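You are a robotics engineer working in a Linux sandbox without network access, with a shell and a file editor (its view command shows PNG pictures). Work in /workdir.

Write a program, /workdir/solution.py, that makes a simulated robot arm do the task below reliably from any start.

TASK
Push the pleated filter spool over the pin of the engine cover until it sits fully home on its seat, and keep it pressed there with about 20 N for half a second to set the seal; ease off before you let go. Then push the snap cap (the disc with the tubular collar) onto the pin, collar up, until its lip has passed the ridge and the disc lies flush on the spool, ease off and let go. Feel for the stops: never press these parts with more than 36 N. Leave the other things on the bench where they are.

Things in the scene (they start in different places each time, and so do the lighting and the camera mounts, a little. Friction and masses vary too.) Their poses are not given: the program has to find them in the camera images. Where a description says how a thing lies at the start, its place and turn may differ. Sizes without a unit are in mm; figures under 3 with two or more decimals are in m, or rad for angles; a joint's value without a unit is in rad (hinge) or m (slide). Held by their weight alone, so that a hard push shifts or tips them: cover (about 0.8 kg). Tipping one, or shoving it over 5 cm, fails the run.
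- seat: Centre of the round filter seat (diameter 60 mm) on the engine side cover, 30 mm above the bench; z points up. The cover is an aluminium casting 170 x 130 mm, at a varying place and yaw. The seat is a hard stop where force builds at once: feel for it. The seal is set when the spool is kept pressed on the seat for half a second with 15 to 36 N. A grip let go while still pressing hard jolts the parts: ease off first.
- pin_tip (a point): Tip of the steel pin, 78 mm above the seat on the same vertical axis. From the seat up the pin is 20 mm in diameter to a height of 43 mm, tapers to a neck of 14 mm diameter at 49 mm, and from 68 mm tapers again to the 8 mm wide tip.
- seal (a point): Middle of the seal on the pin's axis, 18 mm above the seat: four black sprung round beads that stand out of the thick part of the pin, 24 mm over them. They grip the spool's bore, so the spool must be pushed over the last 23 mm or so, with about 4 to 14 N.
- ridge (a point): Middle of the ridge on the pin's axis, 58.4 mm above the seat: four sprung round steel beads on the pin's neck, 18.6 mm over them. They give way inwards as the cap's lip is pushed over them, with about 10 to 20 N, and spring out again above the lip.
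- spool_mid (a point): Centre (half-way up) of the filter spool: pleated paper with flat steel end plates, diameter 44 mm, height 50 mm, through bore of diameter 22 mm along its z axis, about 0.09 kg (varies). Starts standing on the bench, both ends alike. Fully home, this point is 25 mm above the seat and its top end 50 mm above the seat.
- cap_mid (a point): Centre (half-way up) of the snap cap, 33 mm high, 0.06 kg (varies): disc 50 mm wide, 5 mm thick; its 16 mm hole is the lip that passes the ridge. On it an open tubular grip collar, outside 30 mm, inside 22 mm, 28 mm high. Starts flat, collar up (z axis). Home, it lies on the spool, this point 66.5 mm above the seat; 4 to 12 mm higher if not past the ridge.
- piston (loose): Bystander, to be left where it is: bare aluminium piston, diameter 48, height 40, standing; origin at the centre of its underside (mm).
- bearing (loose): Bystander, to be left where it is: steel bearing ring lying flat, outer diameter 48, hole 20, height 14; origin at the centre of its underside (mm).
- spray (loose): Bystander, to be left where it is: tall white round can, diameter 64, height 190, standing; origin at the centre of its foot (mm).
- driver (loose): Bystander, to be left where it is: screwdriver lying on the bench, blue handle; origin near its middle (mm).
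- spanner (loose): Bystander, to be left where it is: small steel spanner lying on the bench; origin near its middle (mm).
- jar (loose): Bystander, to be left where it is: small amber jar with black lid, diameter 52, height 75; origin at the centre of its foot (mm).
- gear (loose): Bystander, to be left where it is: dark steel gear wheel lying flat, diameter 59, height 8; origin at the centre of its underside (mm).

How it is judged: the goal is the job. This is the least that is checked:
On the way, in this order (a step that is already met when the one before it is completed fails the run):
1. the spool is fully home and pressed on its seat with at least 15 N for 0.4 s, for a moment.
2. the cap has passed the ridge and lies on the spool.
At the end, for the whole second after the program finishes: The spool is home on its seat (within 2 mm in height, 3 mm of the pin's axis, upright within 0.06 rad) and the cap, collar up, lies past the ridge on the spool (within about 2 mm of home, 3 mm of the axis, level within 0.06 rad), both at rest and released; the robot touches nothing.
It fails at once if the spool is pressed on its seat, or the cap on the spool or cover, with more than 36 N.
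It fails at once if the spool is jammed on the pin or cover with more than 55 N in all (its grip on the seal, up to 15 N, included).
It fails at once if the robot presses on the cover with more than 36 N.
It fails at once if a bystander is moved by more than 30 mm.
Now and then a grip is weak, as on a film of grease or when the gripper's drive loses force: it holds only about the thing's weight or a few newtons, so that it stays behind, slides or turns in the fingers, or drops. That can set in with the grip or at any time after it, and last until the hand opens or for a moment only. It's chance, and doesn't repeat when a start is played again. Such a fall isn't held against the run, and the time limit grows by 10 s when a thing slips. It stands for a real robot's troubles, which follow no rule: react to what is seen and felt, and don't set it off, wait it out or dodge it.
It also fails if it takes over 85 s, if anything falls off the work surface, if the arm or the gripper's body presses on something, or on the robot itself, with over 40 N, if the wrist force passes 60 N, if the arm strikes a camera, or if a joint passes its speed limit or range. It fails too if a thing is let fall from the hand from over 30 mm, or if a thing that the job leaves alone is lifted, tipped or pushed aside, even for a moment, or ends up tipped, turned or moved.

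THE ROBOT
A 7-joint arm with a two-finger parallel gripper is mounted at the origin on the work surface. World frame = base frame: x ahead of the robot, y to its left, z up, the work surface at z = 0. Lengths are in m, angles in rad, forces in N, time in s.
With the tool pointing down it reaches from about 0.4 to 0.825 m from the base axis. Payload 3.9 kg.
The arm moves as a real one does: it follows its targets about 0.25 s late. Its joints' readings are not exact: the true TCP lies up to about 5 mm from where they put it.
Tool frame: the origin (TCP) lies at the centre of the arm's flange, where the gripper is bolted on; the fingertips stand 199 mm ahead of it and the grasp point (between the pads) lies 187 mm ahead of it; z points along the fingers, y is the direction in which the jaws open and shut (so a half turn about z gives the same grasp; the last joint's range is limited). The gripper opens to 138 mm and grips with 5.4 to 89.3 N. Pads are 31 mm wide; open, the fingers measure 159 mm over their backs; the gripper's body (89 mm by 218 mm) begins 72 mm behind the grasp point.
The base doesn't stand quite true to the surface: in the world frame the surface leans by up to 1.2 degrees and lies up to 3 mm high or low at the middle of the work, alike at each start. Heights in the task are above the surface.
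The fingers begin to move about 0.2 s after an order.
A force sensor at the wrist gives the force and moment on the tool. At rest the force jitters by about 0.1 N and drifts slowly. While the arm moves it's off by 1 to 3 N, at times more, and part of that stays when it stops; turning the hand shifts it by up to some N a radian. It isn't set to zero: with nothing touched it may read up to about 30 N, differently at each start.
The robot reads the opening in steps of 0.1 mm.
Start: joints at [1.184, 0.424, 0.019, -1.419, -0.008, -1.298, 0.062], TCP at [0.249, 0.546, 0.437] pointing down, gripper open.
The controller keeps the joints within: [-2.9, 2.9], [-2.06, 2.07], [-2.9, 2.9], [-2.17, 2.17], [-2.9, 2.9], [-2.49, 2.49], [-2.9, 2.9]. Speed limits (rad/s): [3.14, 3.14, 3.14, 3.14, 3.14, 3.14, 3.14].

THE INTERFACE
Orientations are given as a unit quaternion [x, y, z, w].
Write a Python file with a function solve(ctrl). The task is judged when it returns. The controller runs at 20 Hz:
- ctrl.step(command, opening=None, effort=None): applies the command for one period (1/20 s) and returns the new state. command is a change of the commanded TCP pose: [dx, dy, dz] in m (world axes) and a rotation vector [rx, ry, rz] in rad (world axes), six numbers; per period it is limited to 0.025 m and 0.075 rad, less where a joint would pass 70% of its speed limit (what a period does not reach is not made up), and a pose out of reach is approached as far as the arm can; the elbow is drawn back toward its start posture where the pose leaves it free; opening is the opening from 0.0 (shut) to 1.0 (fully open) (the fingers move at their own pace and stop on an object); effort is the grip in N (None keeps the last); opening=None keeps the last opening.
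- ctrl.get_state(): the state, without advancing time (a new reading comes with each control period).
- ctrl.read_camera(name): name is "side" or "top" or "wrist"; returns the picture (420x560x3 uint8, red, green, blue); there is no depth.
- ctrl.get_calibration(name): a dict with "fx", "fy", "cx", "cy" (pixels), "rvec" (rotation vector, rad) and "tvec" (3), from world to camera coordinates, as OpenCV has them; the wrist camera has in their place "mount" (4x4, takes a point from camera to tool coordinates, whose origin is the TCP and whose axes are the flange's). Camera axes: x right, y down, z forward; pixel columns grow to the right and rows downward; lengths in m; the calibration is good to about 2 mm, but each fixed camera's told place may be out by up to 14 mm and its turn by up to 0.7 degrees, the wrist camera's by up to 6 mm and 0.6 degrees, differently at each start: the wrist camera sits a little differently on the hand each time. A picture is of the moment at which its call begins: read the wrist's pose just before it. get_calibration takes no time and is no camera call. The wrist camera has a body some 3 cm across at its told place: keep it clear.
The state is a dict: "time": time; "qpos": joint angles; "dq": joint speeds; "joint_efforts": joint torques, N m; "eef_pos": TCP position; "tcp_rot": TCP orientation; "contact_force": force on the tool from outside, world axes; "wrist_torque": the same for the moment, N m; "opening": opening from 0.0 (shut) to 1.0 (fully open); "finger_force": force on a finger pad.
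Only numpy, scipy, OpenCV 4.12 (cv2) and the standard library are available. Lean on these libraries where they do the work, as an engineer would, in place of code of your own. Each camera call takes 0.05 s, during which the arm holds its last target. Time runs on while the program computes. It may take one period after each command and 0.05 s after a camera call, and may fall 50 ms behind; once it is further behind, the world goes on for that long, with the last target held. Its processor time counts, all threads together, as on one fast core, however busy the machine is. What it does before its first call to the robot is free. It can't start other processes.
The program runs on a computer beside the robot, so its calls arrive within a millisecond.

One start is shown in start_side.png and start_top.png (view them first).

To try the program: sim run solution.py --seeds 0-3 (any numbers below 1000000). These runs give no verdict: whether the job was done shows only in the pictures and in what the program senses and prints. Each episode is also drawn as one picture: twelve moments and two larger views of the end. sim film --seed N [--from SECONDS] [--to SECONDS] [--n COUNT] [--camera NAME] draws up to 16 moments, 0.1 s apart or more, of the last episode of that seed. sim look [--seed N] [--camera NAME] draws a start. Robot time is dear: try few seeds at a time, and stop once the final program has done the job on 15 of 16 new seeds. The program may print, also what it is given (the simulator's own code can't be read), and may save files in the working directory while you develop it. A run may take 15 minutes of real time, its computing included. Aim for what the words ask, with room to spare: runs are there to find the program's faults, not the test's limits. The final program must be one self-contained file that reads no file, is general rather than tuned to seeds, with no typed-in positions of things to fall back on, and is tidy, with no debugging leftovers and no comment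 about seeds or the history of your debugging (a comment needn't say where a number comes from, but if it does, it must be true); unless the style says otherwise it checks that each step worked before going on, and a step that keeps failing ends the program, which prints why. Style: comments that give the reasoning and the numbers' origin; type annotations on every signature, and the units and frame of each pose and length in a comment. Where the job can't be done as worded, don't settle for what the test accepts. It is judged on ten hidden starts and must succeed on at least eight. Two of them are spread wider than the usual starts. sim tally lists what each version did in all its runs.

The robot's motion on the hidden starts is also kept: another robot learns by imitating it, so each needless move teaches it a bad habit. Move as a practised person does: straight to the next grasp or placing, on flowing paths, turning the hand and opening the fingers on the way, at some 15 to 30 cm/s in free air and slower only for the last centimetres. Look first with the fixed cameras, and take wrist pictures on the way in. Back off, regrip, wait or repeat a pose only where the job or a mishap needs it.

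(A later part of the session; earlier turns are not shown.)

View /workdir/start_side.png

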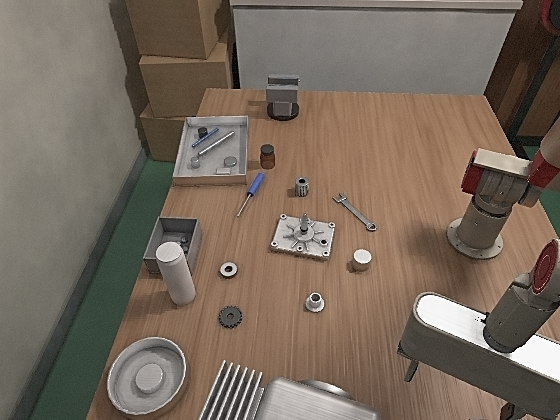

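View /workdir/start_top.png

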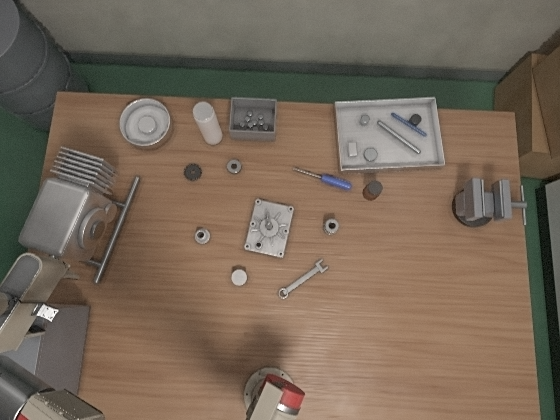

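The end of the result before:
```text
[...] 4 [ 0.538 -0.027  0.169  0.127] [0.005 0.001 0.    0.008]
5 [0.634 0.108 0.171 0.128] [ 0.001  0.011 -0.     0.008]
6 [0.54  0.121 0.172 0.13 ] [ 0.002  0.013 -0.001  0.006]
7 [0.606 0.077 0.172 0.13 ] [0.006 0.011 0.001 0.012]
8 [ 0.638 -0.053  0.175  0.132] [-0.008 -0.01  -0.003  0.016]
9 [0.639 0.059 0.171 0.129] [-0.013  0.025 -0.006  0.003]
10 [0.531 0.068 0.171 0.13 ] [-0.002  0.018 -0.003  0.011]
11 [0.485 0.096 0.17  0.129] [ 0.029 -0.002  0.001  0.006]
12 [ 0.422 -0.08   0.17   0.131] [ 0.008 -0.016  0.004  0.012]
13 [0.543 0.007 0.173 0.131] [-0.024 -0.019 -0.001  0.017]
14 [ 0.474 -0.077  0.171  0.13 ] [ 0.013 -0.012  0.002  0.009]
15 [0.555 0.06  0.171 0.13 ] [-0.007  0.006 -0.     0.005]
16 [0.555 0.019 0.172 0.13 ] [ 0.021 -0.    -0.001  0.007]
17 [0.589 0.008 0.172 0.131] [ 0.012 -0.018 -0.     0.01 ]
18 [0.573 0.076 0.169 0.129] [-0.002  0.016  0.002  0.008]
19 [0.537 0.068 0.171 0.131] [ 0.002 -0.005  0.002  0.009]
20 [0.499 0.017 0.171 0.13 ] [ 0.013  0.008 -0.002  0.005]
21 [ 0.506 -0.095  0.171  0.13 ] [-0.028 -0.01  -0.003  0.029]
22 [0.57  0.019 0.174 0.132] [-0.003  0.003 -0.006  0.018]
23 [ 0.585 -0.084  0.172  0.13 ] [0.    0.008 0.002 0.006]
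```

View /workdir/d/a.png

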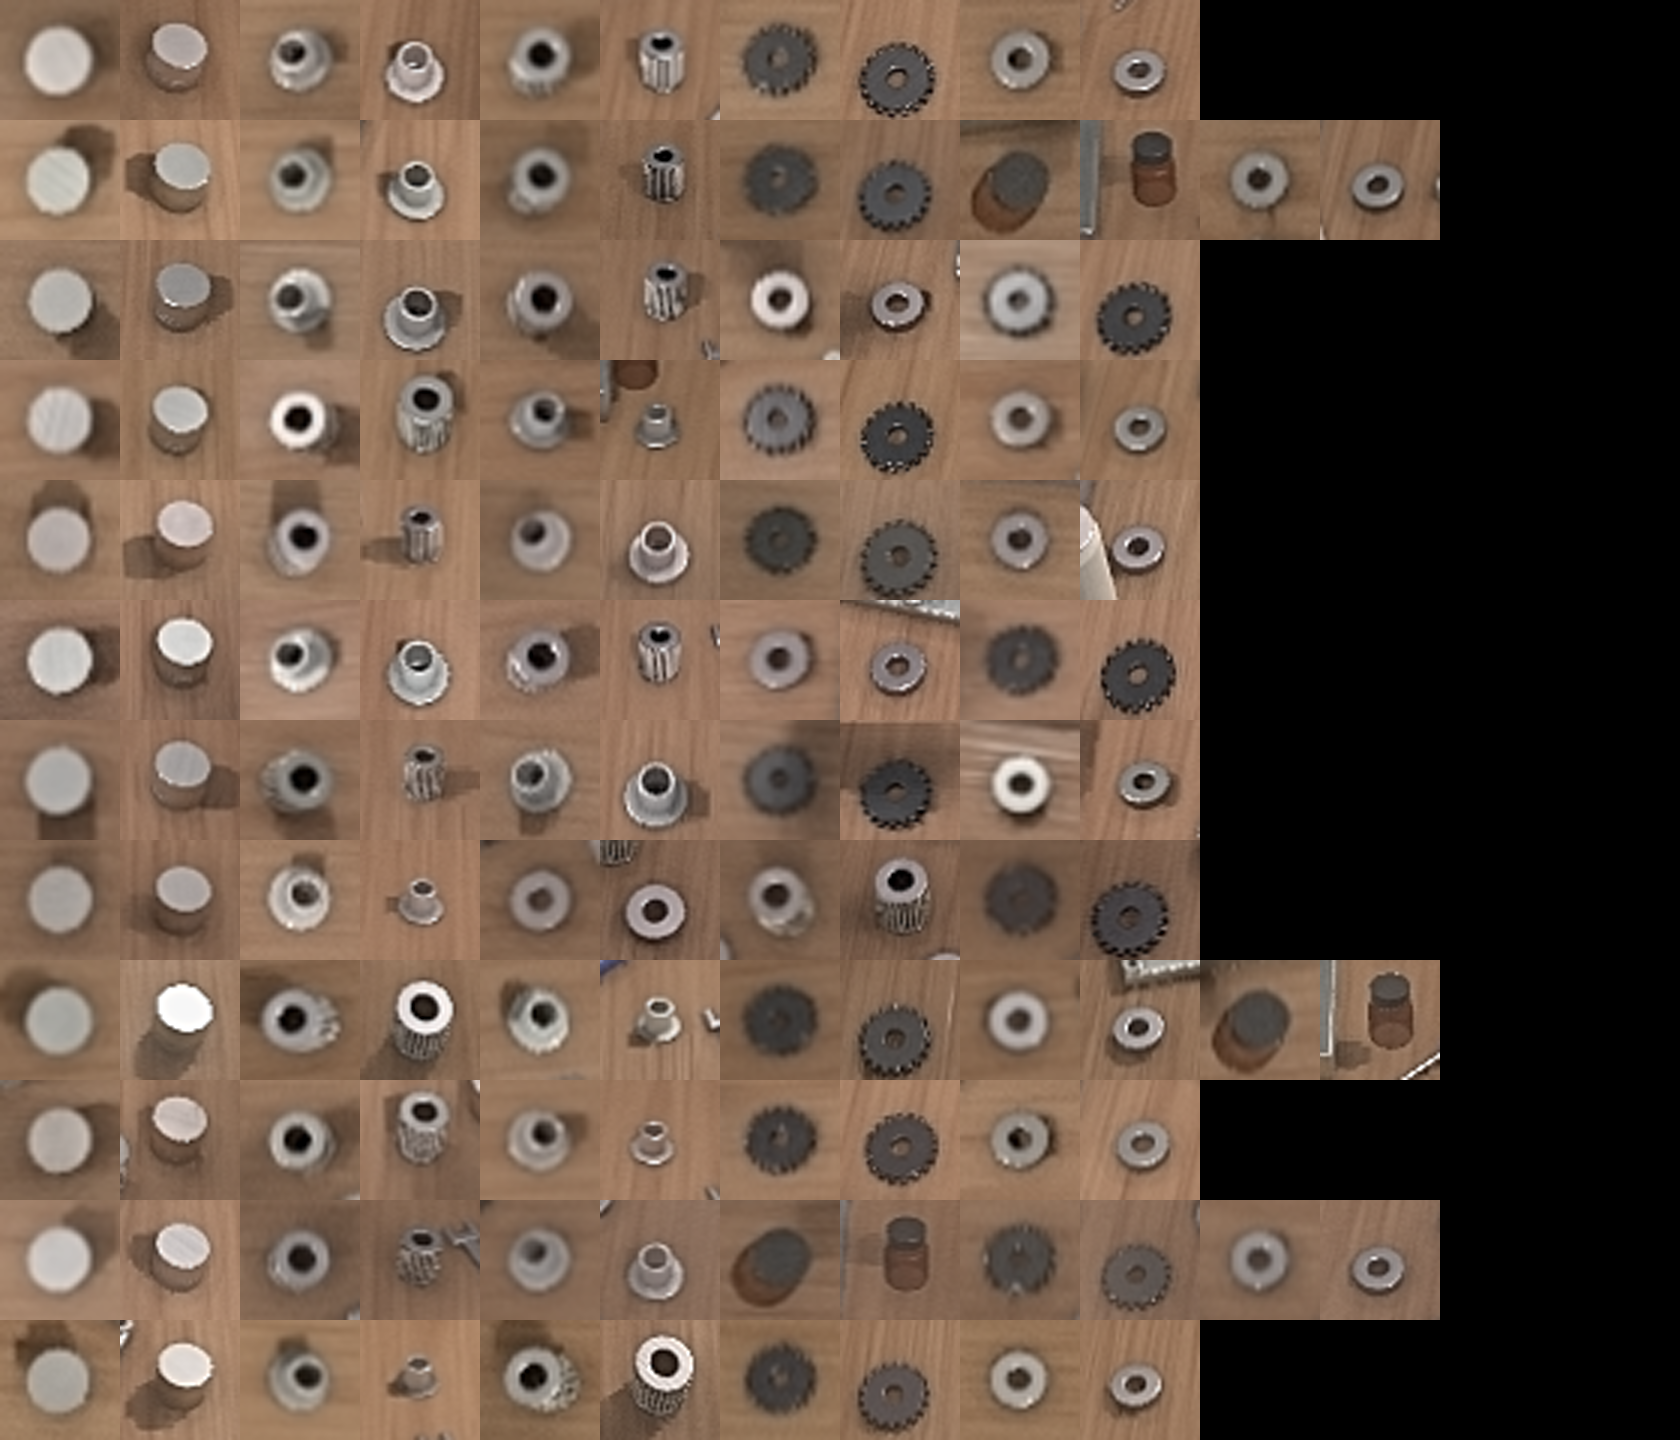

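```bash
cd /workdir; cat > fly.py <<'E'
import numpy as np, cv2, pickle, time
from scipy.spatial.transform import Rotation as Ro
def solve(ctrl):
    st=ctrl.get_state()
    cal={n:ctrl.get_calibration(n) for n in ("side","top","wrist")}
    p=st['eef_pos'].copy();R=Ro.from_quat(st['tcp_rot'])
    log=[];pics=[]
    def pic():
        s=ctrl.get_state();pics.append((s,ctrl.read_camera('wrist')))
    def go(q,yaw,T,op=None,hold=8,every=0):
        nonlocal p,R
        R1=Ro.from_euler('z',yaw)*Ro.from_euler('x',np.pi);rv=(R1*R.inv()).as_rotvec();d=np.array(q)-p
        n=int(T*20);u=np.linspace(0,1,n+1);s=np.diff(10*u**3-15*u**4+6*u**5)
        for i,k in enumerate(list(s)+[0]*hold):
            p=p+d*k
            x=ctrl.step(np.r_[d*k,rv*k],opening=op);log.append((p.copy(),x))
            if every and i%every==every-1: pic()
        R=R1;pic()
    go([0.48,0.01,0.43],0,3,0.55,every=12)
    go([0.46,0.01,0.345],0,1)
    go([0.60,-0.10,0.36],0,1.2)
    go([0.60,-0.10,0.29],0,.8)
    go([0.60,-0.10,0.36],0,.8,hold=0)
    go([0.55,0.24,0.36],0.4,2,every=10)
    go([0.55,0.24,0.28],0.4,.8)
    pickle.dump((cal,log,pics),open("/workdir/d/fly.pkl","wb"))
E
python3 - <<'E'
exec(open('v2.py').read().split('rows=[]')[0])
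T=Cam(D[0][1]['top'])
for u,z in (((279/1.6+130,161/1.6+100),.05),((101/1.6+130,196/1.6+100),.02)): print(T.bk(u,z))
E
```

```text
[ 0.60325446 -0.11013303  0.05      ]
[0.54918146 0.23873611 0.02      ]
```

```bash
cd /workdir; sim run fly.py --seeds 0; python3 - <<'E'
import pickle,numpy as np,cv2
np.set_printoptions(precision=2,suppress=True,linewidth=200)
cal,log,pics=pickle.load(open('d/fly.pkl','rb'))
print(len(pics))
t=[p[1][...,::-1] for p in pics]; t+= [t[0]*0]*(16-len(t))
cv2.imwrite('d/a.png',np.vstack([np.hstack(t[4*r:4*r+4]) for r in range(4)]))
for p,s in log[::2]: print('%.2f'%s['time'],p*1e3,(s['eef_pos']-p)*1e3,s['contact_force'],s['wrist_torque'],'%.3f'%s['opening'])
E
```

View /workdir/d/a.png

```text
seed 0: ran (14.1 s)
  peaks (forces smoothed over 0.04 s; joint_speed as a share of its limit): {'wrist_N': 2.36, 'joint_speed': 0.2}
seed 0 drawn, picture: /workdir/pics/film_27_0.png
1 run
16
0.05 [247.07 546.45 436.72] [ 0.26 -0.08  0.04] [  7.56  13.63 -22.82] [ 0.32 -0.43 -0.15] 1.000
0.15 [247.33 545.86 436.72] [0.84 0.15 0.09] [  7.15  13.84 -22.91] [ 0.32 -0.42 -0.14] 1.000
0.25 [248.24 543.75 436.69] [1.09 1.69 0.22] [  7.45  13.54 -23.24] [ 0.31 -0.44 -0.14] 0.957
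0.35 [250.14 539.38 436.64] [-1.44  6.22  0.82] [  6.85  13.92 -22.99] [ 0.3  -0.41 -0.14] 0.785
0.45 [253.26 532.2  436.55] [-4.25 12.86  2.63] [  7.    13.62 -23.06] [ 0.3  -0.4  -0.14] 0.604
0.55 [257.75 521.84 436.42] [-7.22 20.51  3.69] [  6.93  14.49 -23.37] [ 0.34 -0.41 -0.15] 0.557
0.70 [263.72 508.11 436.24] [-10.33  22.77   2.32] [  6.18  13.98 -23.34] [ 0.32 -0.39 -0.15] 0.551
0.80 [271.17 490.94 436.03] [-13.61  30.13   1.85] [  6.43  14.23 -23.97] [ 0.33 -0.36 -0.15] 0.550
0.90 [280.08 470.44 435.77] [-15.92  39.15   1.61] [  6.46  13.84 -23.49] [ 0.35 -0.38 -0.15] 0.550
1.00 [290.34 446.79 435.47] [-18.2   47.47   1.69] [  7.38  14.79 -23.5 ] [ 0.36 -0.37 -0.13] 0.550
1.10 [301.84 420.31 435.14] [-20.72  54.29   1.78] [  7.41  14.12 -23.53] [ 0.32 -0.39 -0.14] 0.550
1.20 [314.39 391.4  434.78] [-23.13  60.9    2.1 ] [  8.45  15.31 -23.58] [ 0.33 -0.38 -0.13] 0.550
1.35 [327.8  360.52 434.39] [-19.21  53.13   2.42] [  7.05  14.82 -25.25] [ 0.26 -0.39 -0.13] 0.550
1.45 [341.84 328.2  433.99] [-20.93  59.04   2.43] [  7.34  11.94 -23.75] [ 0.24 -0.36 -0.14] 0.550
1.55 [356.26 294.99 433.57] [-24.19  67.38   2.31] [  7.28  15.24 -22.68] [ 0.34 -0.35 -0.13] 0.550
1.65 [370.8  261.49 433.15] [-28.7   74.65   2.26] [  8.18  14.78 -22.04] [ 0.28 -0.35 -0.12] 0.550
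1.75 [385.22 228.28 432.74] [-30.74  78.5    2.35] [  7.29  15.48 -23.62] [ 0.32 -0.31 -0.11] 0.550
1.85 [399.26 195.95 432.33] [-29.52  77.26   2.43] [  9.09  12.82 -23.68] [ 0.24 -0.34 -0.1 ] 0.550
2.00 [412.67 165.07 431.94] [-20.19  57.     2.18] [  8.33  13.17 -22.95] [ 0.24 -0.3  -0.09] 0.550
2.10 [425.22 136.16 431.58] [-20.72  55.37   2.64] [  8.42  11.95 -21.76] [ 0.1  -0.34 -0.09] 0.550
2.20 [436.72 109.69 431.25] [-23.48  58.87   3.1 ] [  7.05  12.68 -22.73] [ 0.19 -0.29 -0.08] 0.550
2.30 [446.98  86.04 430.95] [-25.56  60.26   2.62] [  7.99  16.   -21.42] [ 0.36 -0.26 -0.06] 0.550
2.40 [455.89  65.53 430.7 ] [-24.78  52.94   0.96] [  8.24  12.62 -24.32] [ 0.22 -0.27 -0.08] 0.550
2.50 [463.34  48.37 430.48] [-21.05  42.03   0.95] [  8.53  10.25 -24.06] [-0.02 -0.34 -0.06] 0.550
2.65 [469.3   34.63 430.31] [-14.02  26.82   0.71] [  9.12  12.25 -23.13] [ 0.19 -0.26 -0.06] 0.550
2.75 [473.8   24.28 430.18] [-12.43  22.39   0.87] [  9.23  13.24 -23.93] [ 0.2  -0.23 -0.06] 0.550
2.85 [476.92  17.1  430.09] [-10.56  17.72   0.88] [  8.78  11.24 -22.57] [ 0.17 -0.22 -0.05] 0.550
2.95 [478.81  12.73 430.03] [-7.25 11.95  1.18] [  9.36  12.56 -22.37] [ 0.19 -0.24 -0.05] 0.550
3.05 [479.73  10.62 430.01] [-3.94  6.27  1.19] [  9.07  11.24 -22.54] [ 0.14 -0.27 -0.04] 0.550
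3.15 [479.99  10.02 430.  ] [-1.19  3.28  0.77] [  8.93  11.92 -23.51] [ 0.17 -0.24 -0.03] 0.550
3.30 [480.  10. 430.] [1.11 1.04 0.34] [  8.63  12.33 -23.13] [ 0.2  -0.23 -0.04] 0.550
3.40 [480.  10. 430.] [1.89 0.21 0.15] [  8.29  12.08 -22.75] [ 0.19 -0.23 -0.04] 0.550
3.50 [480.  10. 430.] [ 2.59 -0.02 -0.24] [  8.39  12.73 -23.04] [ 0.21 -0.22 -0.04] 0.550
3.60 [480.  10. 430.] [ 3.32 -0.08 -0.65] [  8.1   12.63 -23.36] [ 0.22 -0.22 -0.05] 0.550
3.75 [479.98  10.   429.9 ] [ 4.2  -0.06 -0.66] [  8.33  12.68 -23.75] [ 0.22 -0.22 -0.04] 0.550
3.85 [479.47  10.   427.74] [ 4.74 -0.29  2.6 ] [  8.49  12.15 -23.08] [ 0.2  -0.21 -0.04] 0.550
3.95 [477.93  10.   421.2 ] [ 6.28 -0.35 10.  ] [  8.75  12.61 -22.32] [ 0.21 -0.25 -0.03] 0.550
4.05 [475.3   10.   410.01] [ 7.64 -0.57 18.38] [  8.73  12.58 -22.52] [ 0.21 -0.23 -0.05] 0.550
4.15 [471.86  10.   395.42] [ 9.15 -0.67 26.62] [  9.16  11.99 -22.9 ] [ 0.23 -0.25 -0.05] 0.550
4.25 [468.14  10.   379.58] [ 9.93 -0.87 33.5 ] [  9.21  11.57 -22.07] [ 0.2  -0.25 -0.05] 0.550
4.35 [464.7   10.   364.99] [ 9.81 -1.17 36.99] [  8.59  11.58 -23.33] [ 0.18 -0.21 -0.03] 0.550
4.45 [462.07  10.   353.8 ] [ 9.15 -1.28 34.47] [  9.18  12.85 -23.82] [ 0.2  -0.23 -0.05] 0.550
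4.55 [460.53  10.   347.26] [ 7.61 -1.44 27.72] [  9.33  13.31 -24.1 ] [ 0.22 -0.21 -0.04] 0.550
4.65 [460.02  10.   345.1 ] [ 5.56 -1.46 18.78] [  8.92  12.02 -23.63] [ 0.19 -0.2  -0.02] 0.550
4.75 [460.  10. 345.] [ 3.92 -1.16 10.41] [  8.23  11.65 -23.26] [ 0.21 -0.22 -0.05] 0.550
4.85 [460.  10. 345.] [ 3.12 -1.02  5.48] [  8.71  11.87 -23.59] [ 0.2  -0.21 -0.04] 0.550
4.95 [460.  10. 345.] [ 2.75 -0.82  2.91] [  8.74  12.55 -23.42] [ 0.2  -0.23 -0.04] 0.550
5.05 [460.  10. 345.] [ 2.57 -0.61  1.61] [  8.58  12.25 -23.18] [ 0.21 -0.23 -0.04] 0.550
5.20 [460.1    9.93 345.01] [ 2.42 -0.5   0.59] [  8.36  11.86 -23.07] [ 0.2  -0.21 -0.03] 0.550
5.30 [462.25   8.23 345.24] [ 0.33  1.11 -0.04] [  8.63  12.23 -23.07] [ 0.2  -0.23 -0.04] 0.550
5.40 [469.03   2.9  345.97] [-6.13  5.93 -0.91] [  8.46  12.85 -23.23] [ 0.23 -0.24 -0.05] 0.550
5.50 [481.31  -6.75 347.28] [-17.71  13.22  -3.42] [  8.09  12.21 -23.71] [ 0.22 -0.23 -0.05] 0.550
5.60 [498.53 -20.27 349.13] [-30.06  22.05  -5.  ] [  5.9   13.08 -22.53] [ 0.25 -0.03 -0.05] 0.550
5.70 [519.11 -36.45 351.33] [-37.74  31.23  -4.75] [  8.41  12.28 -22.3 ] [ 0.23 -0.22 -0.06] 0.550
5.80 [540.89 -53.55 353.67] [-43.86  38.91  -5.29] [  8.58  12.57 -22.77] [ 0.26 -0.19 -0.04] 0.550
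5.90 [561.47 -69.73 355.87] [-45.62  41.63  -5.53] [  8.31  10.71 -21.9 ] [ 0.22 -0.23 -0.05] 0.550
6.00 [578.69 -83.25 357.72] [-42.77  38.5   -5.31] [  9.89  13.65 -22.21] [ 0.25 -0.26 -0.04] 0.550
6.10 [590.97 -92.9  359.03] [-35.31  29.76  -4.8 ] [  9.17  13.52 -22.3 ] [ 0.26 -0.23 -0.03] 0.550
6.20 [597.75 -98.23 359.76] [-25.15  20.04  -3.81] [  8.48  11.39 -22.21] [ 0.15 -0.23 -0.05] 0.550
6.30 [599.9  -99.93 359.99] [-14.38  11.92  -3.17] [  8.29  11.1  -22.89] [ 0.17 -0.29 -0.05] 0.550
6.40 [ 600. -100.  360.] [-6.33  4.94 -2.26] [  8.96  11.76 -23.54] [ 0.16 -0.29 -0.04] 0.550
6.50 [ 600. -100.  360.] [-1.81  1.72 -1.18] [  8.16  11.95 -23.09] [ 0.18 -0.26 -0.04] 0.550
6.60 [ 600. -100.  360.] [ 0.43  0.42 -0.38] [  8.51  12.13 -23.05] [ 0.21 -0.25 -0.05] 0.550
6.70 [ 600. -100.  360.] [ 1.48 -0.08  0.09] [  9.05  12.68 -22.89] [ 0.21 -0.24 -0.04] 0.550
6.85 [ 600.   -100.    359.84] [ 2.17 -0.37  0.28] [  8.59  12.67 -23.11] [ 0.22 -0.23 -0.05] 0.550
6.95 [ 600.   -100.    356.59] [ 2.42 -0.49  3.37] [  8.27  12.77 -22.94] [ 0.21 -0.23 -0.04] 0.550
7.05 [ 600.  -100.   347.4] [ 2.68 -0.58 12.37] [  8.09  12.52 -22.95] [ 0.22 -0.19 -0.04] 0.550
7.15 [ 600.   -100.    333.12] [ 3.73 -0.75 25.63] [  8.45  13.04 -20.98] [ 0.21 -0.2  -0.05] 0.550
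7.25 [ 600.   -100.    316.88] [ 5.01 -0.97 33.91] [ 10.07  12.3  -23.71] [ 0.16 -0.39 -0.03] 0.550
7.35 [ 600.  -100.   302.6] [ 3.99 -0.83 34.84] [  9.26  12.17 -21.93] [ 0.2  -0.22 -0.04] 0.550
7.45 [ 600.   -100.    293.41] [ 3.41 -0.83 29.25] [  8.35  13.27 -23.35] [ 0.19 -0.25 -0.05] 0.550
7.55 [ 600.   -100.    290.16] [ 3.04 -0.8  19.29] [  9.32  12.84 -23.8 ] [ 0.22 -0.23 -0.04] 0.550
7.65 [ 600. -100.  290.] [ 2.76 -0.8  10.06] [  8.21  12.11 -23.82] [ 0.2  -0.25 -0.05] 0.550
7.75 [ 600. -100.  290.] [ 2.63 -0.82  4.98] [  8.41  12.62 -23.31] [ 0.22 -0.23 -0.05] 0.550
7.85 [ 600. -100.  290.] [ 2.58 -0.84  2.68] [  9.03  12.47 -22.93] [ 0.2  -0.24 -0.05] 0.550
7.95 [ 600. -100.  290.] [ 2.53 -0.84  1.63] [  8.77  12.5  -22.92] [ 0.23 -0.25 -0.05] 0.550
8.10 [ 600.   -100.    290.16] [ 2.49 -0.82  0.74] [  9.    12.62 -22.78] [ 0.21 -0.25 -0.04] 0.550
8.20 [ 600.   -100.    293.41] [ 2.47 -0.81 -2.82] [  8.77  12.49 -22.84] [ 0.22 -0.24 -0.05] 0.550
8.30 [ 600.  -100.   302.6] [  2.64  -0.82 -12.1 ] [  8.92  12.36 -22.74] [ 0.2  -0.24 -0.05] 0.550
8.40 [ 600.   -100.    316.88] [  1.99  -0.76 -26.38] [  9.31  12.09 -22.87] [ 0.2  -0.32 -0.05] 0.550
8.50 [ 600.   -100.    333.12] [ -0.48  -0.43 -37.55] [  8.17  12.77 -24.64] [ 0.22 -0.22 -0.06] 0.550
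8.60 [ 600.  -100.   347.4] [  0.42  -0.63 -37.41] [  8.94  11.4  -24.03] [ 0.2  -0.27 -0.05] 0.550
8.70 [ 600.   -100.    356.59] [  2.72  -0.86 -30.13] [  9.3   11.41 -21.85] [ 0.21 -0.31 -0.03] 0.550
8.80 [ 600.   -100.    359.84] [  2.57  -0.84 -19.23] [  9.16  12.67 -23.03] [ 0.21 -0.24 -0.05] 0.550
8.95 [599.99 -99.95 360.  ] [ 2.49 -0.88 -6.25] [  7.45  11.59 -22.78] [ 0.2  -0.24 -0.04] 0.550
9.05 [599.81 -98.72 360.  ] [ 2.56 -2.05 -2.7 ] [  8.01  11.75 -22.87] [ 0.2  -0.21 -0.05] 0.550
9.15 [599.2  -94.54 360.  ] [ 3.07 -5.96 -1.17] [  8.71  12.1  -22.93] [ 0.2  -0.23 -0.04] 0.550
9.25 [597.97 -86.23 360.  ] [  4.24 -13.14  -0.21] [  8.49  12.3  -22.99] [ 0.22 -0.22 -0.04] 0.550
9.35 [596.05 -73.17 360.  ] [  6.42 -23.5    1.57] [  9.09  11.47 -23.43] [ 0.14 -0.23 -0.06] 0.550
9.50 [593.42 -55.25 360.  ] [  7.92 -27.93   3.02] [  8.07  12.34 -22.85] [ 0.2  -0.22 -0.06] 0.550
9.60 [590.12 -32.79 360.  ] [  9.26 -39.2    2.03] [ 10.    10.95 -21.78] [ 0.15 -0.25 -0.06] 0.550
9.70 [586.24  -6.43 360.  ] [ 10.57 -51.24   1.43] [  9.08  11.65 -23.42] [ 0.12 -0.25 -0.05] 0.550
9.80 [581.93  22.9  360.  ] [ 11.98 -60.17   1.09] [  8.77  11.99 -22.48] [ 0.16 -0.28 -0.06] 0.550
9.90 [577.34  54.09 360.  ] [ 13.24 -66.88   1.08] [  7.52  12.74 -23.6 ] [ 0.15 -0.26 -0.06] 0.550
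10.05 [572.66  85.91 360.  ] [ 12.08 -56.46   1.21] [  8.37  14.92 -23.44] [ 0.27 -0.25 -0.06] 0.550
10.15 [568.07 117.1  360.  ] [ 12.67 -60.57   1.25] [  8.59  14.62 -23.99] [ 0.24 -0.27 -0.06] 0.550
10.25 [563.76 146.43 360.  ] [ 13.23 -65.47   1.28] [  6.69  13.43 -23.  ] [ 0.23 -0.27 -0.06] 0.550
10.35 [559.88 172.79 360.  ] [ 13.26 -66.38   1.4 ] [  8.54  10.39 -23.52] [ 0.15 -0.28 -0.07] 0.550
10.45 [556.58 195.25 360.  ] [ 11.5  -59.14   0.94] [  8.71  14.77 -24.38] [ 0.29 -0.34 -0.09] 0.550
10.60 [553.95 213.17 360.  ] [  4.3  -38.03   1.26] [  8.66  12.53 -23.45] [ 0.27 -0.27 -0.08] 0.550
10.70 [552.03 226.23 360.  ] [  1.77 -29.54   2.68] [  8.02  15.45 -21.21] [ 0.54 -0.16 -0.09] 0.550
10.80 [550.8  234.54 360.  ] [  3.56 -25.81   2.42] [  7.61  12.15 -22.5 ] [ 0.27 -0.31 -0.09] 0.550
10.90 [550.19 238.72 360.  ] [  4.55 -20.95   1.65] [  9.06  12.81 -23.35] [ 0.24 -0.3  -0.1 ] 0.550
11.00 [550.01 239.95 360.  ] [  4.94 -15.62   1.  ] [  8.64  13.16 -23.6 ] [ 0.26 -0.29 -0.1 ] 0.550
11.15 [550. 240. 360.] [ 3.73 -6.73  0.53] [  7.74  13.3  -23.41] [ 0.24 -0.31 -0.09] 0.550
11.25 [550. 240. 360.] [ 3.06 -3.28  0.43] [  8.06  13.34 -23.02] [ 0.25 -0.28 -0.09] 0.550
11.35 [550. 240. 360.] [ 2.53 -0.91  0.4 ] [  7.69  13.38 -23.14] [ 0.26 -0.29 -0.09] 0.550
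11.45 [550. 240. 360.] [ 2.34 -0.28  0.44] [  8.11  13.06 -23.37] [ 0.24 -0.29 -0.1 ] 0.550
11.60 [550.   240.   359.82] [ 2.38 -0.56  0.64] [  8.14  13.13 -23.12] [ 0.23 -0.3  -0.1 ] 0.550
11.70 [550.  240.  356.1] [ 2.37 -0.61  4.35] [  8.22  13.05 -23.02] [ 0.22 -0.3  -0.09] 0.550
11.80 [550.  240.  345.6] [ 2.35 -0.69 14.16] [  8.31  13.09 -22.75] [ 0.23 -0.3  -0.1 ] 0.550
11.90 [550.   240.   329.28] [ 3.5  -0.28 27.96] [  8.    12.12 -22.55] [ 0.17 -0.22 -0.11] 0.550
12.00 [550.   240.   310.72] [ 5.71  0.88 38.35] [  9.87  12.83 -21.81] [ 0.25 -0.39 -0.08] 0.550
12.10 [550.  240.  294.4] [ 3.79  0.02 39.35] [  8.35  13.09 -23.55] [ 0.22 -0.29 -0.09] 0.550
12.20 [550.  240.  283.9] [ 3.54 -0.26 33.7 ] [  8.72  12.42 -22.04] [ 0.24 -0.32 -0.09] 0.550
12.30 [550.   240.   280.18] [ 3.49 -0.18 22.75] [  8.08  13.44 -23.88] [ 0.23 -0.31 -0.1 ] 0.550
12.40 [550. 240. 280.] [ 3.14 -0.37 11.97] [  7.39  13.38 -24.55] [ 0.22 -0.3  -0.09] 0.550
12.50 [550. 240. 280.] [ 2.86 -0.54  5.95] [  8.64  13.66 -23.44] [ 0.23 -0.33 -0.11] 0.550
12.60 [550. 240. 280.] [ 2.72 -0.63  3.16] [  8.72  13.61 -22.88] [ 0.24 -0.31 -0.1 ] 0.550
12.70 [550. 240. 280.] [ 2.61 -0.69  1.9 ] [  8.41  12.93 -23.06] [ 0.24 -0.32 -0.1 ] 0.550
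```

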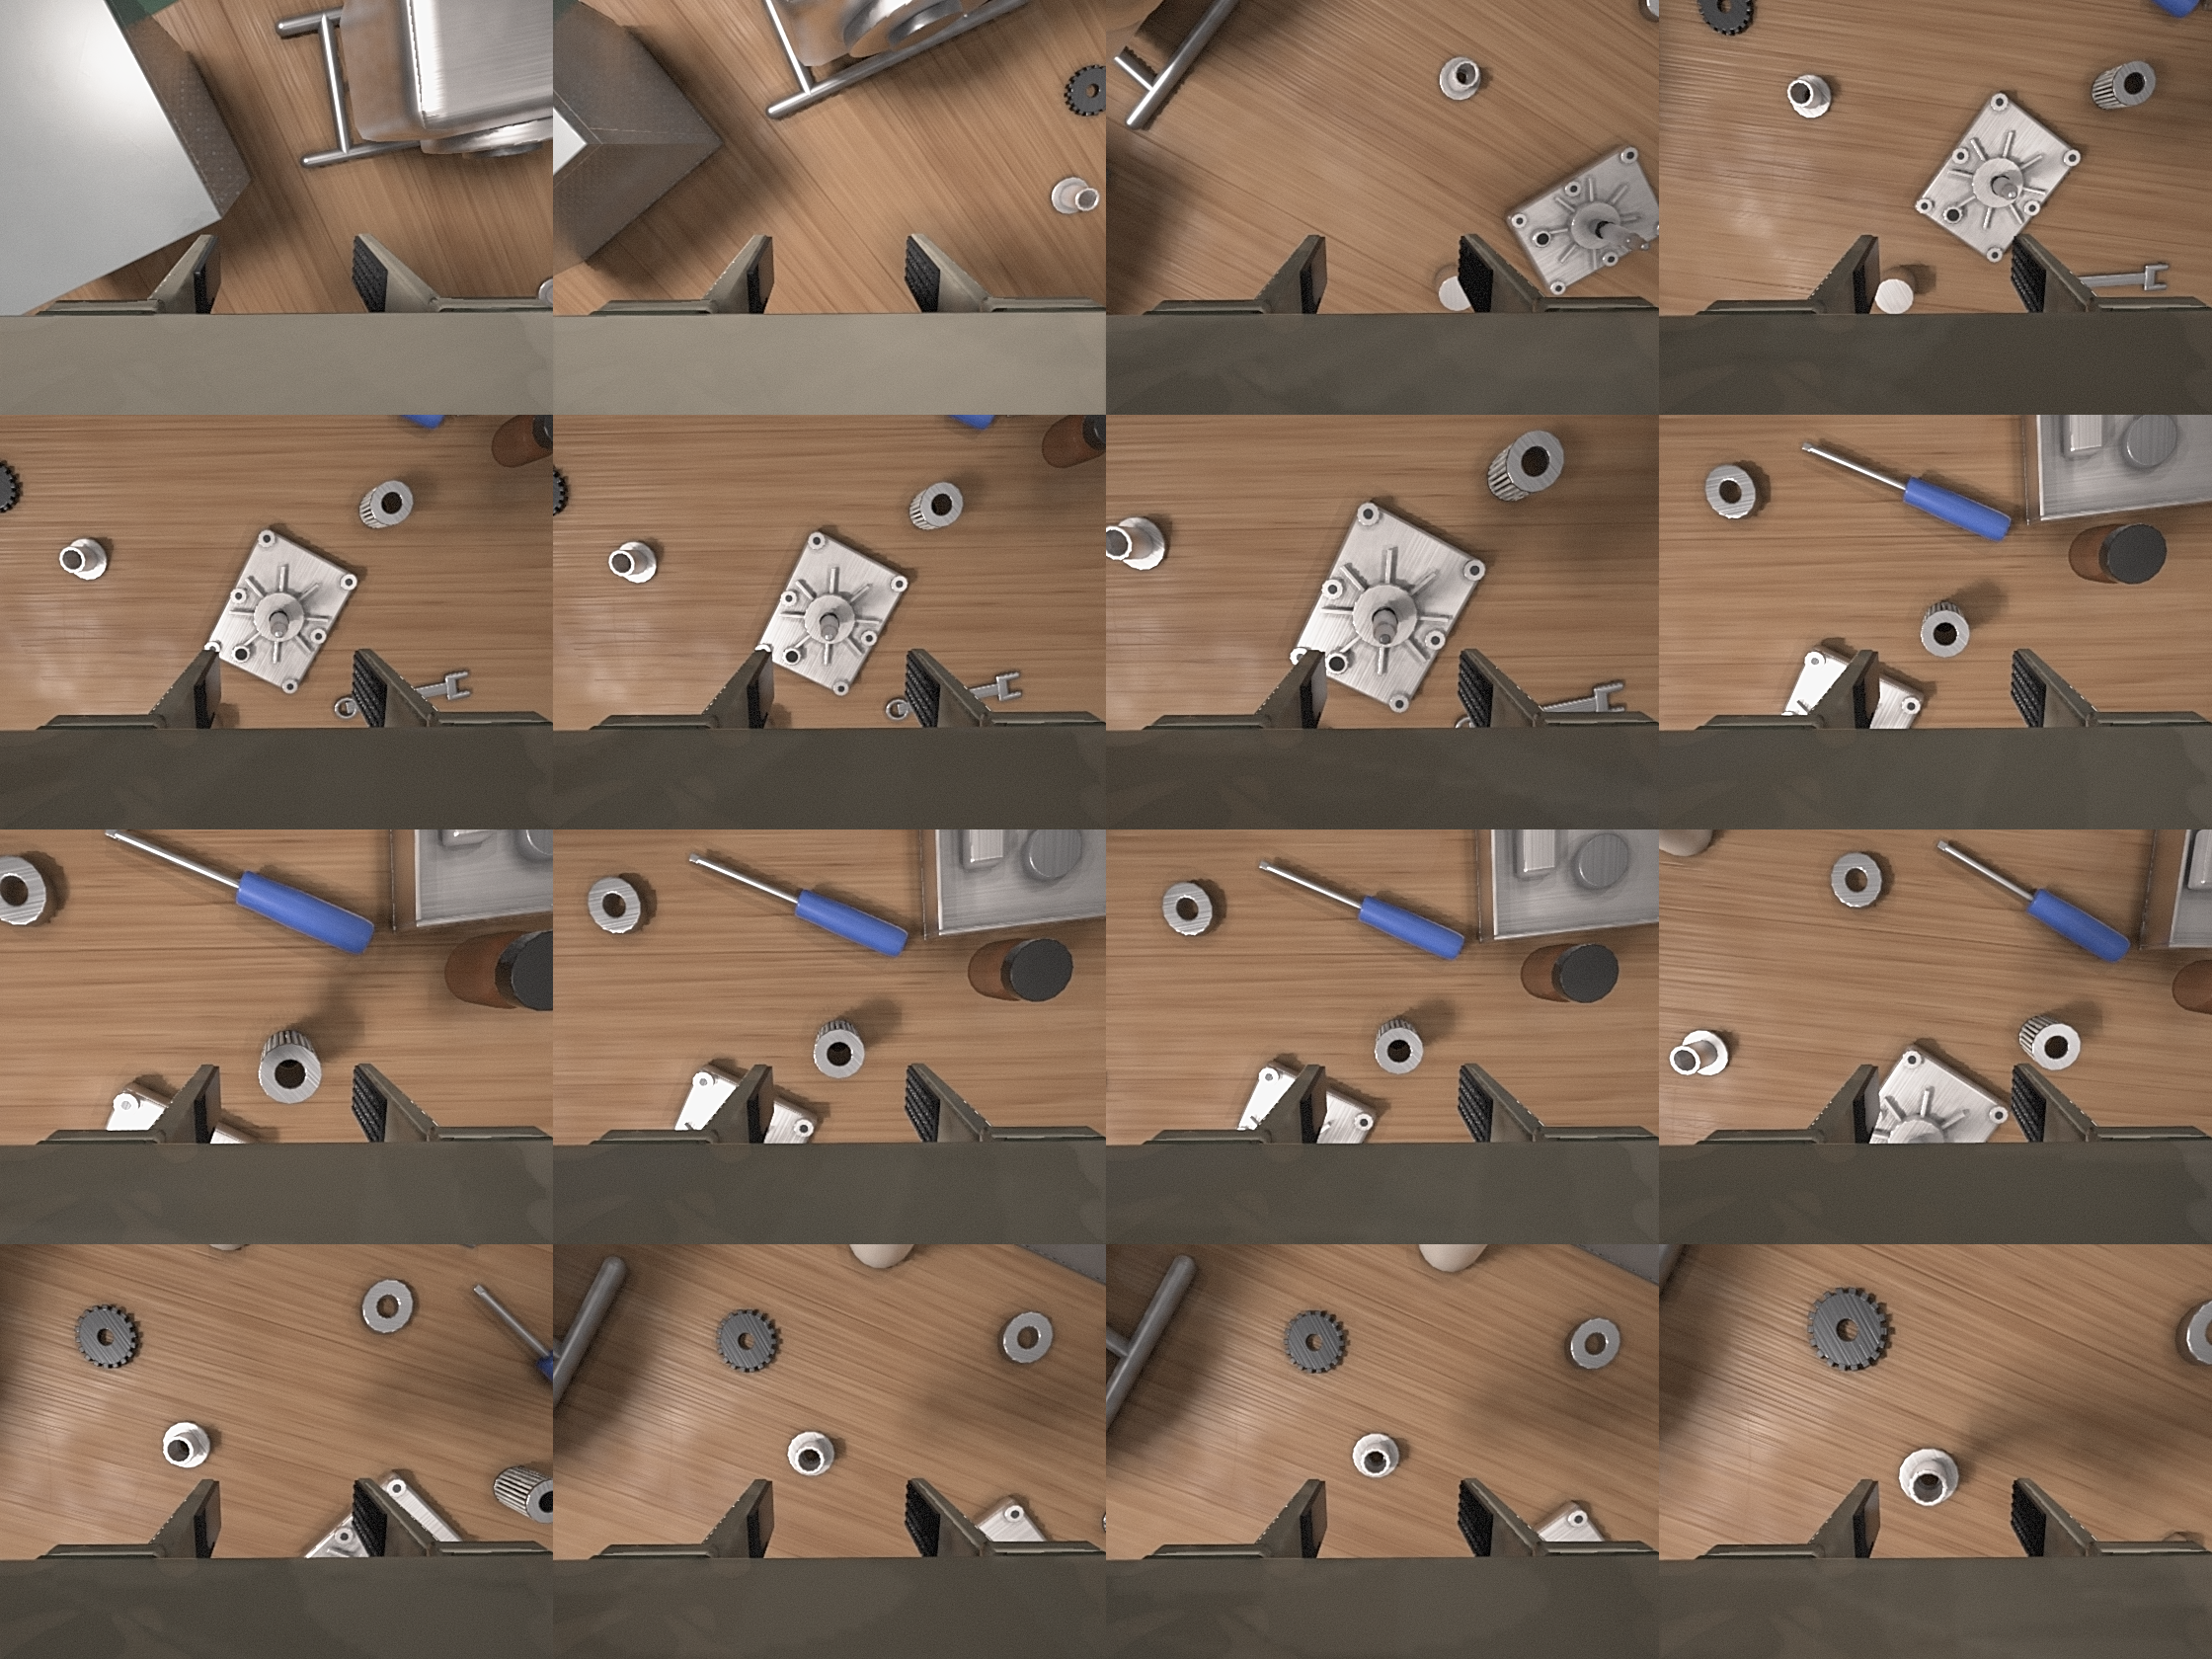

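```bash
cd /workdir; python3 - <<'E'
import pickle,numpy as np,cv2
from scipy.spatial.transform import Rotation as Ro
np.set_printoptions(precision=2,suppress=True,linewidth=200)
cal,log,pics=pickle.load(open('d/fly.pkl','rb'))
z=lambda i,x,y,w,h,f:cv2.resize(pics[i][1][y:y+h,x:x+w,::-1],None,fx=f,fy=f,interpolation=cv2.INTER_CUBIC)
a=z(6,170,70,240,240,4);b=z(3,250,85,192,192,5)
c=np.hstack([z(8,235,185,120,120,4),z(15,210,185,120,120,4),z(6,380,0,120,120,4),z(4,30,90,120,120,4)])
cv2.imwrite('d/a.png',np.vstack([np.hstack([a,b]),c]))
for s,_ in pics: print(s['eef_pos']*1e3,np.degrees((Ro.from_quat(s['tcp_rot'])*Ro.from_euler('x',np.pi)).as_rotvec()),s['qpos'])
E
```

View /workdir/d/a.png

```text
[251.37 539.46 439.57] [ 0.46 -0.54 64.62] [ 1.18  0.41  0.01 -1.43 -0.   -1.29  0.07]
[296.78 440.05 436.85] [-0.   -0.29 52.45] [ 1.1   0.31 -0.08 -1.6   0.02 -1.23  0.1 ]
[377.36 256.28 434.55] [-0.18 -0.22 29.82] [ 0.88  0.2  -0.25 -1.76  0.05 -1.19  0.1 ]
[447.03  79.27 431.58] [-0.19 -0.29  8.25] [ 0.57  0.22 -0.38 -1.75  0.08 -1.18  0.02]
[479.81  12.17 430.61] [-0.28 -0.31  0.01] [ 0.39  0.27 -0.37 -1.69  0.1  -1.19 -0.  ]
[483.69   9.93 429.13] [-0.39 -0.1  -0.31] [ 0.35  0.27 -0.33 -1.69  0.09 -1.19  0.01]
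[462.51   9.49 346.2 ] [-0.22 -0.28 -0.4 ] [ 0.28  0.29 -0.23 -1.88  0.08 -0.97  0.02]
[ 601.78 -100.2   360.23] [-0.34 -0.24 -0.25] [-0.03  0.52 -0.12 -1.48  0.06 -1.14 -0.16]
[ 602.51 -100.82  291.34] [-0.36 -0.26 -0.34] [-0.06  0.58 -0.07 -1.57  0.04 -0.99 -0.14]
[ 602.57 -100.85  346.18] [-0.36 -0.3  -0.34] [-0.08  0.52 -0.05 -1.51  0.02 -1.1  -0.13]
[602.84 -93.36 362.83] [-0.42 -0.54  0.13] [-0.07  0.5  -0.04 -1.5   0.01 -1.13 -0.12]
[588.73   0.68 361.14] [-0.32 -0.31  6.47] [ 0.06  0.46 -0.   -1.57 -0.01 -1.11 -0.05]
[565.01 150.03 361.01] [-0.23 -0.41 16.64] [ 0.27  0.44  0.07 -1.59 -0.04 -1.1   0.06]
[554.84 227.09 360.8 ] [-0.36 -0.33 21.68] [ 0.38  0.47  0.1  -1.55 -0.06 -1.12  0.11]
[552.37 239.54 360.43] [-0.33 -0.31 22.62] [ 0.4   0.47  0.09 -1.55 -0.05 -1.12  0.11]
[552.57 239.3  281.53] [-0.29 -0.33 22.58] [ 0.43  0.56  0.05 -1.63 -0.04 -0.95  0.1 ]
```

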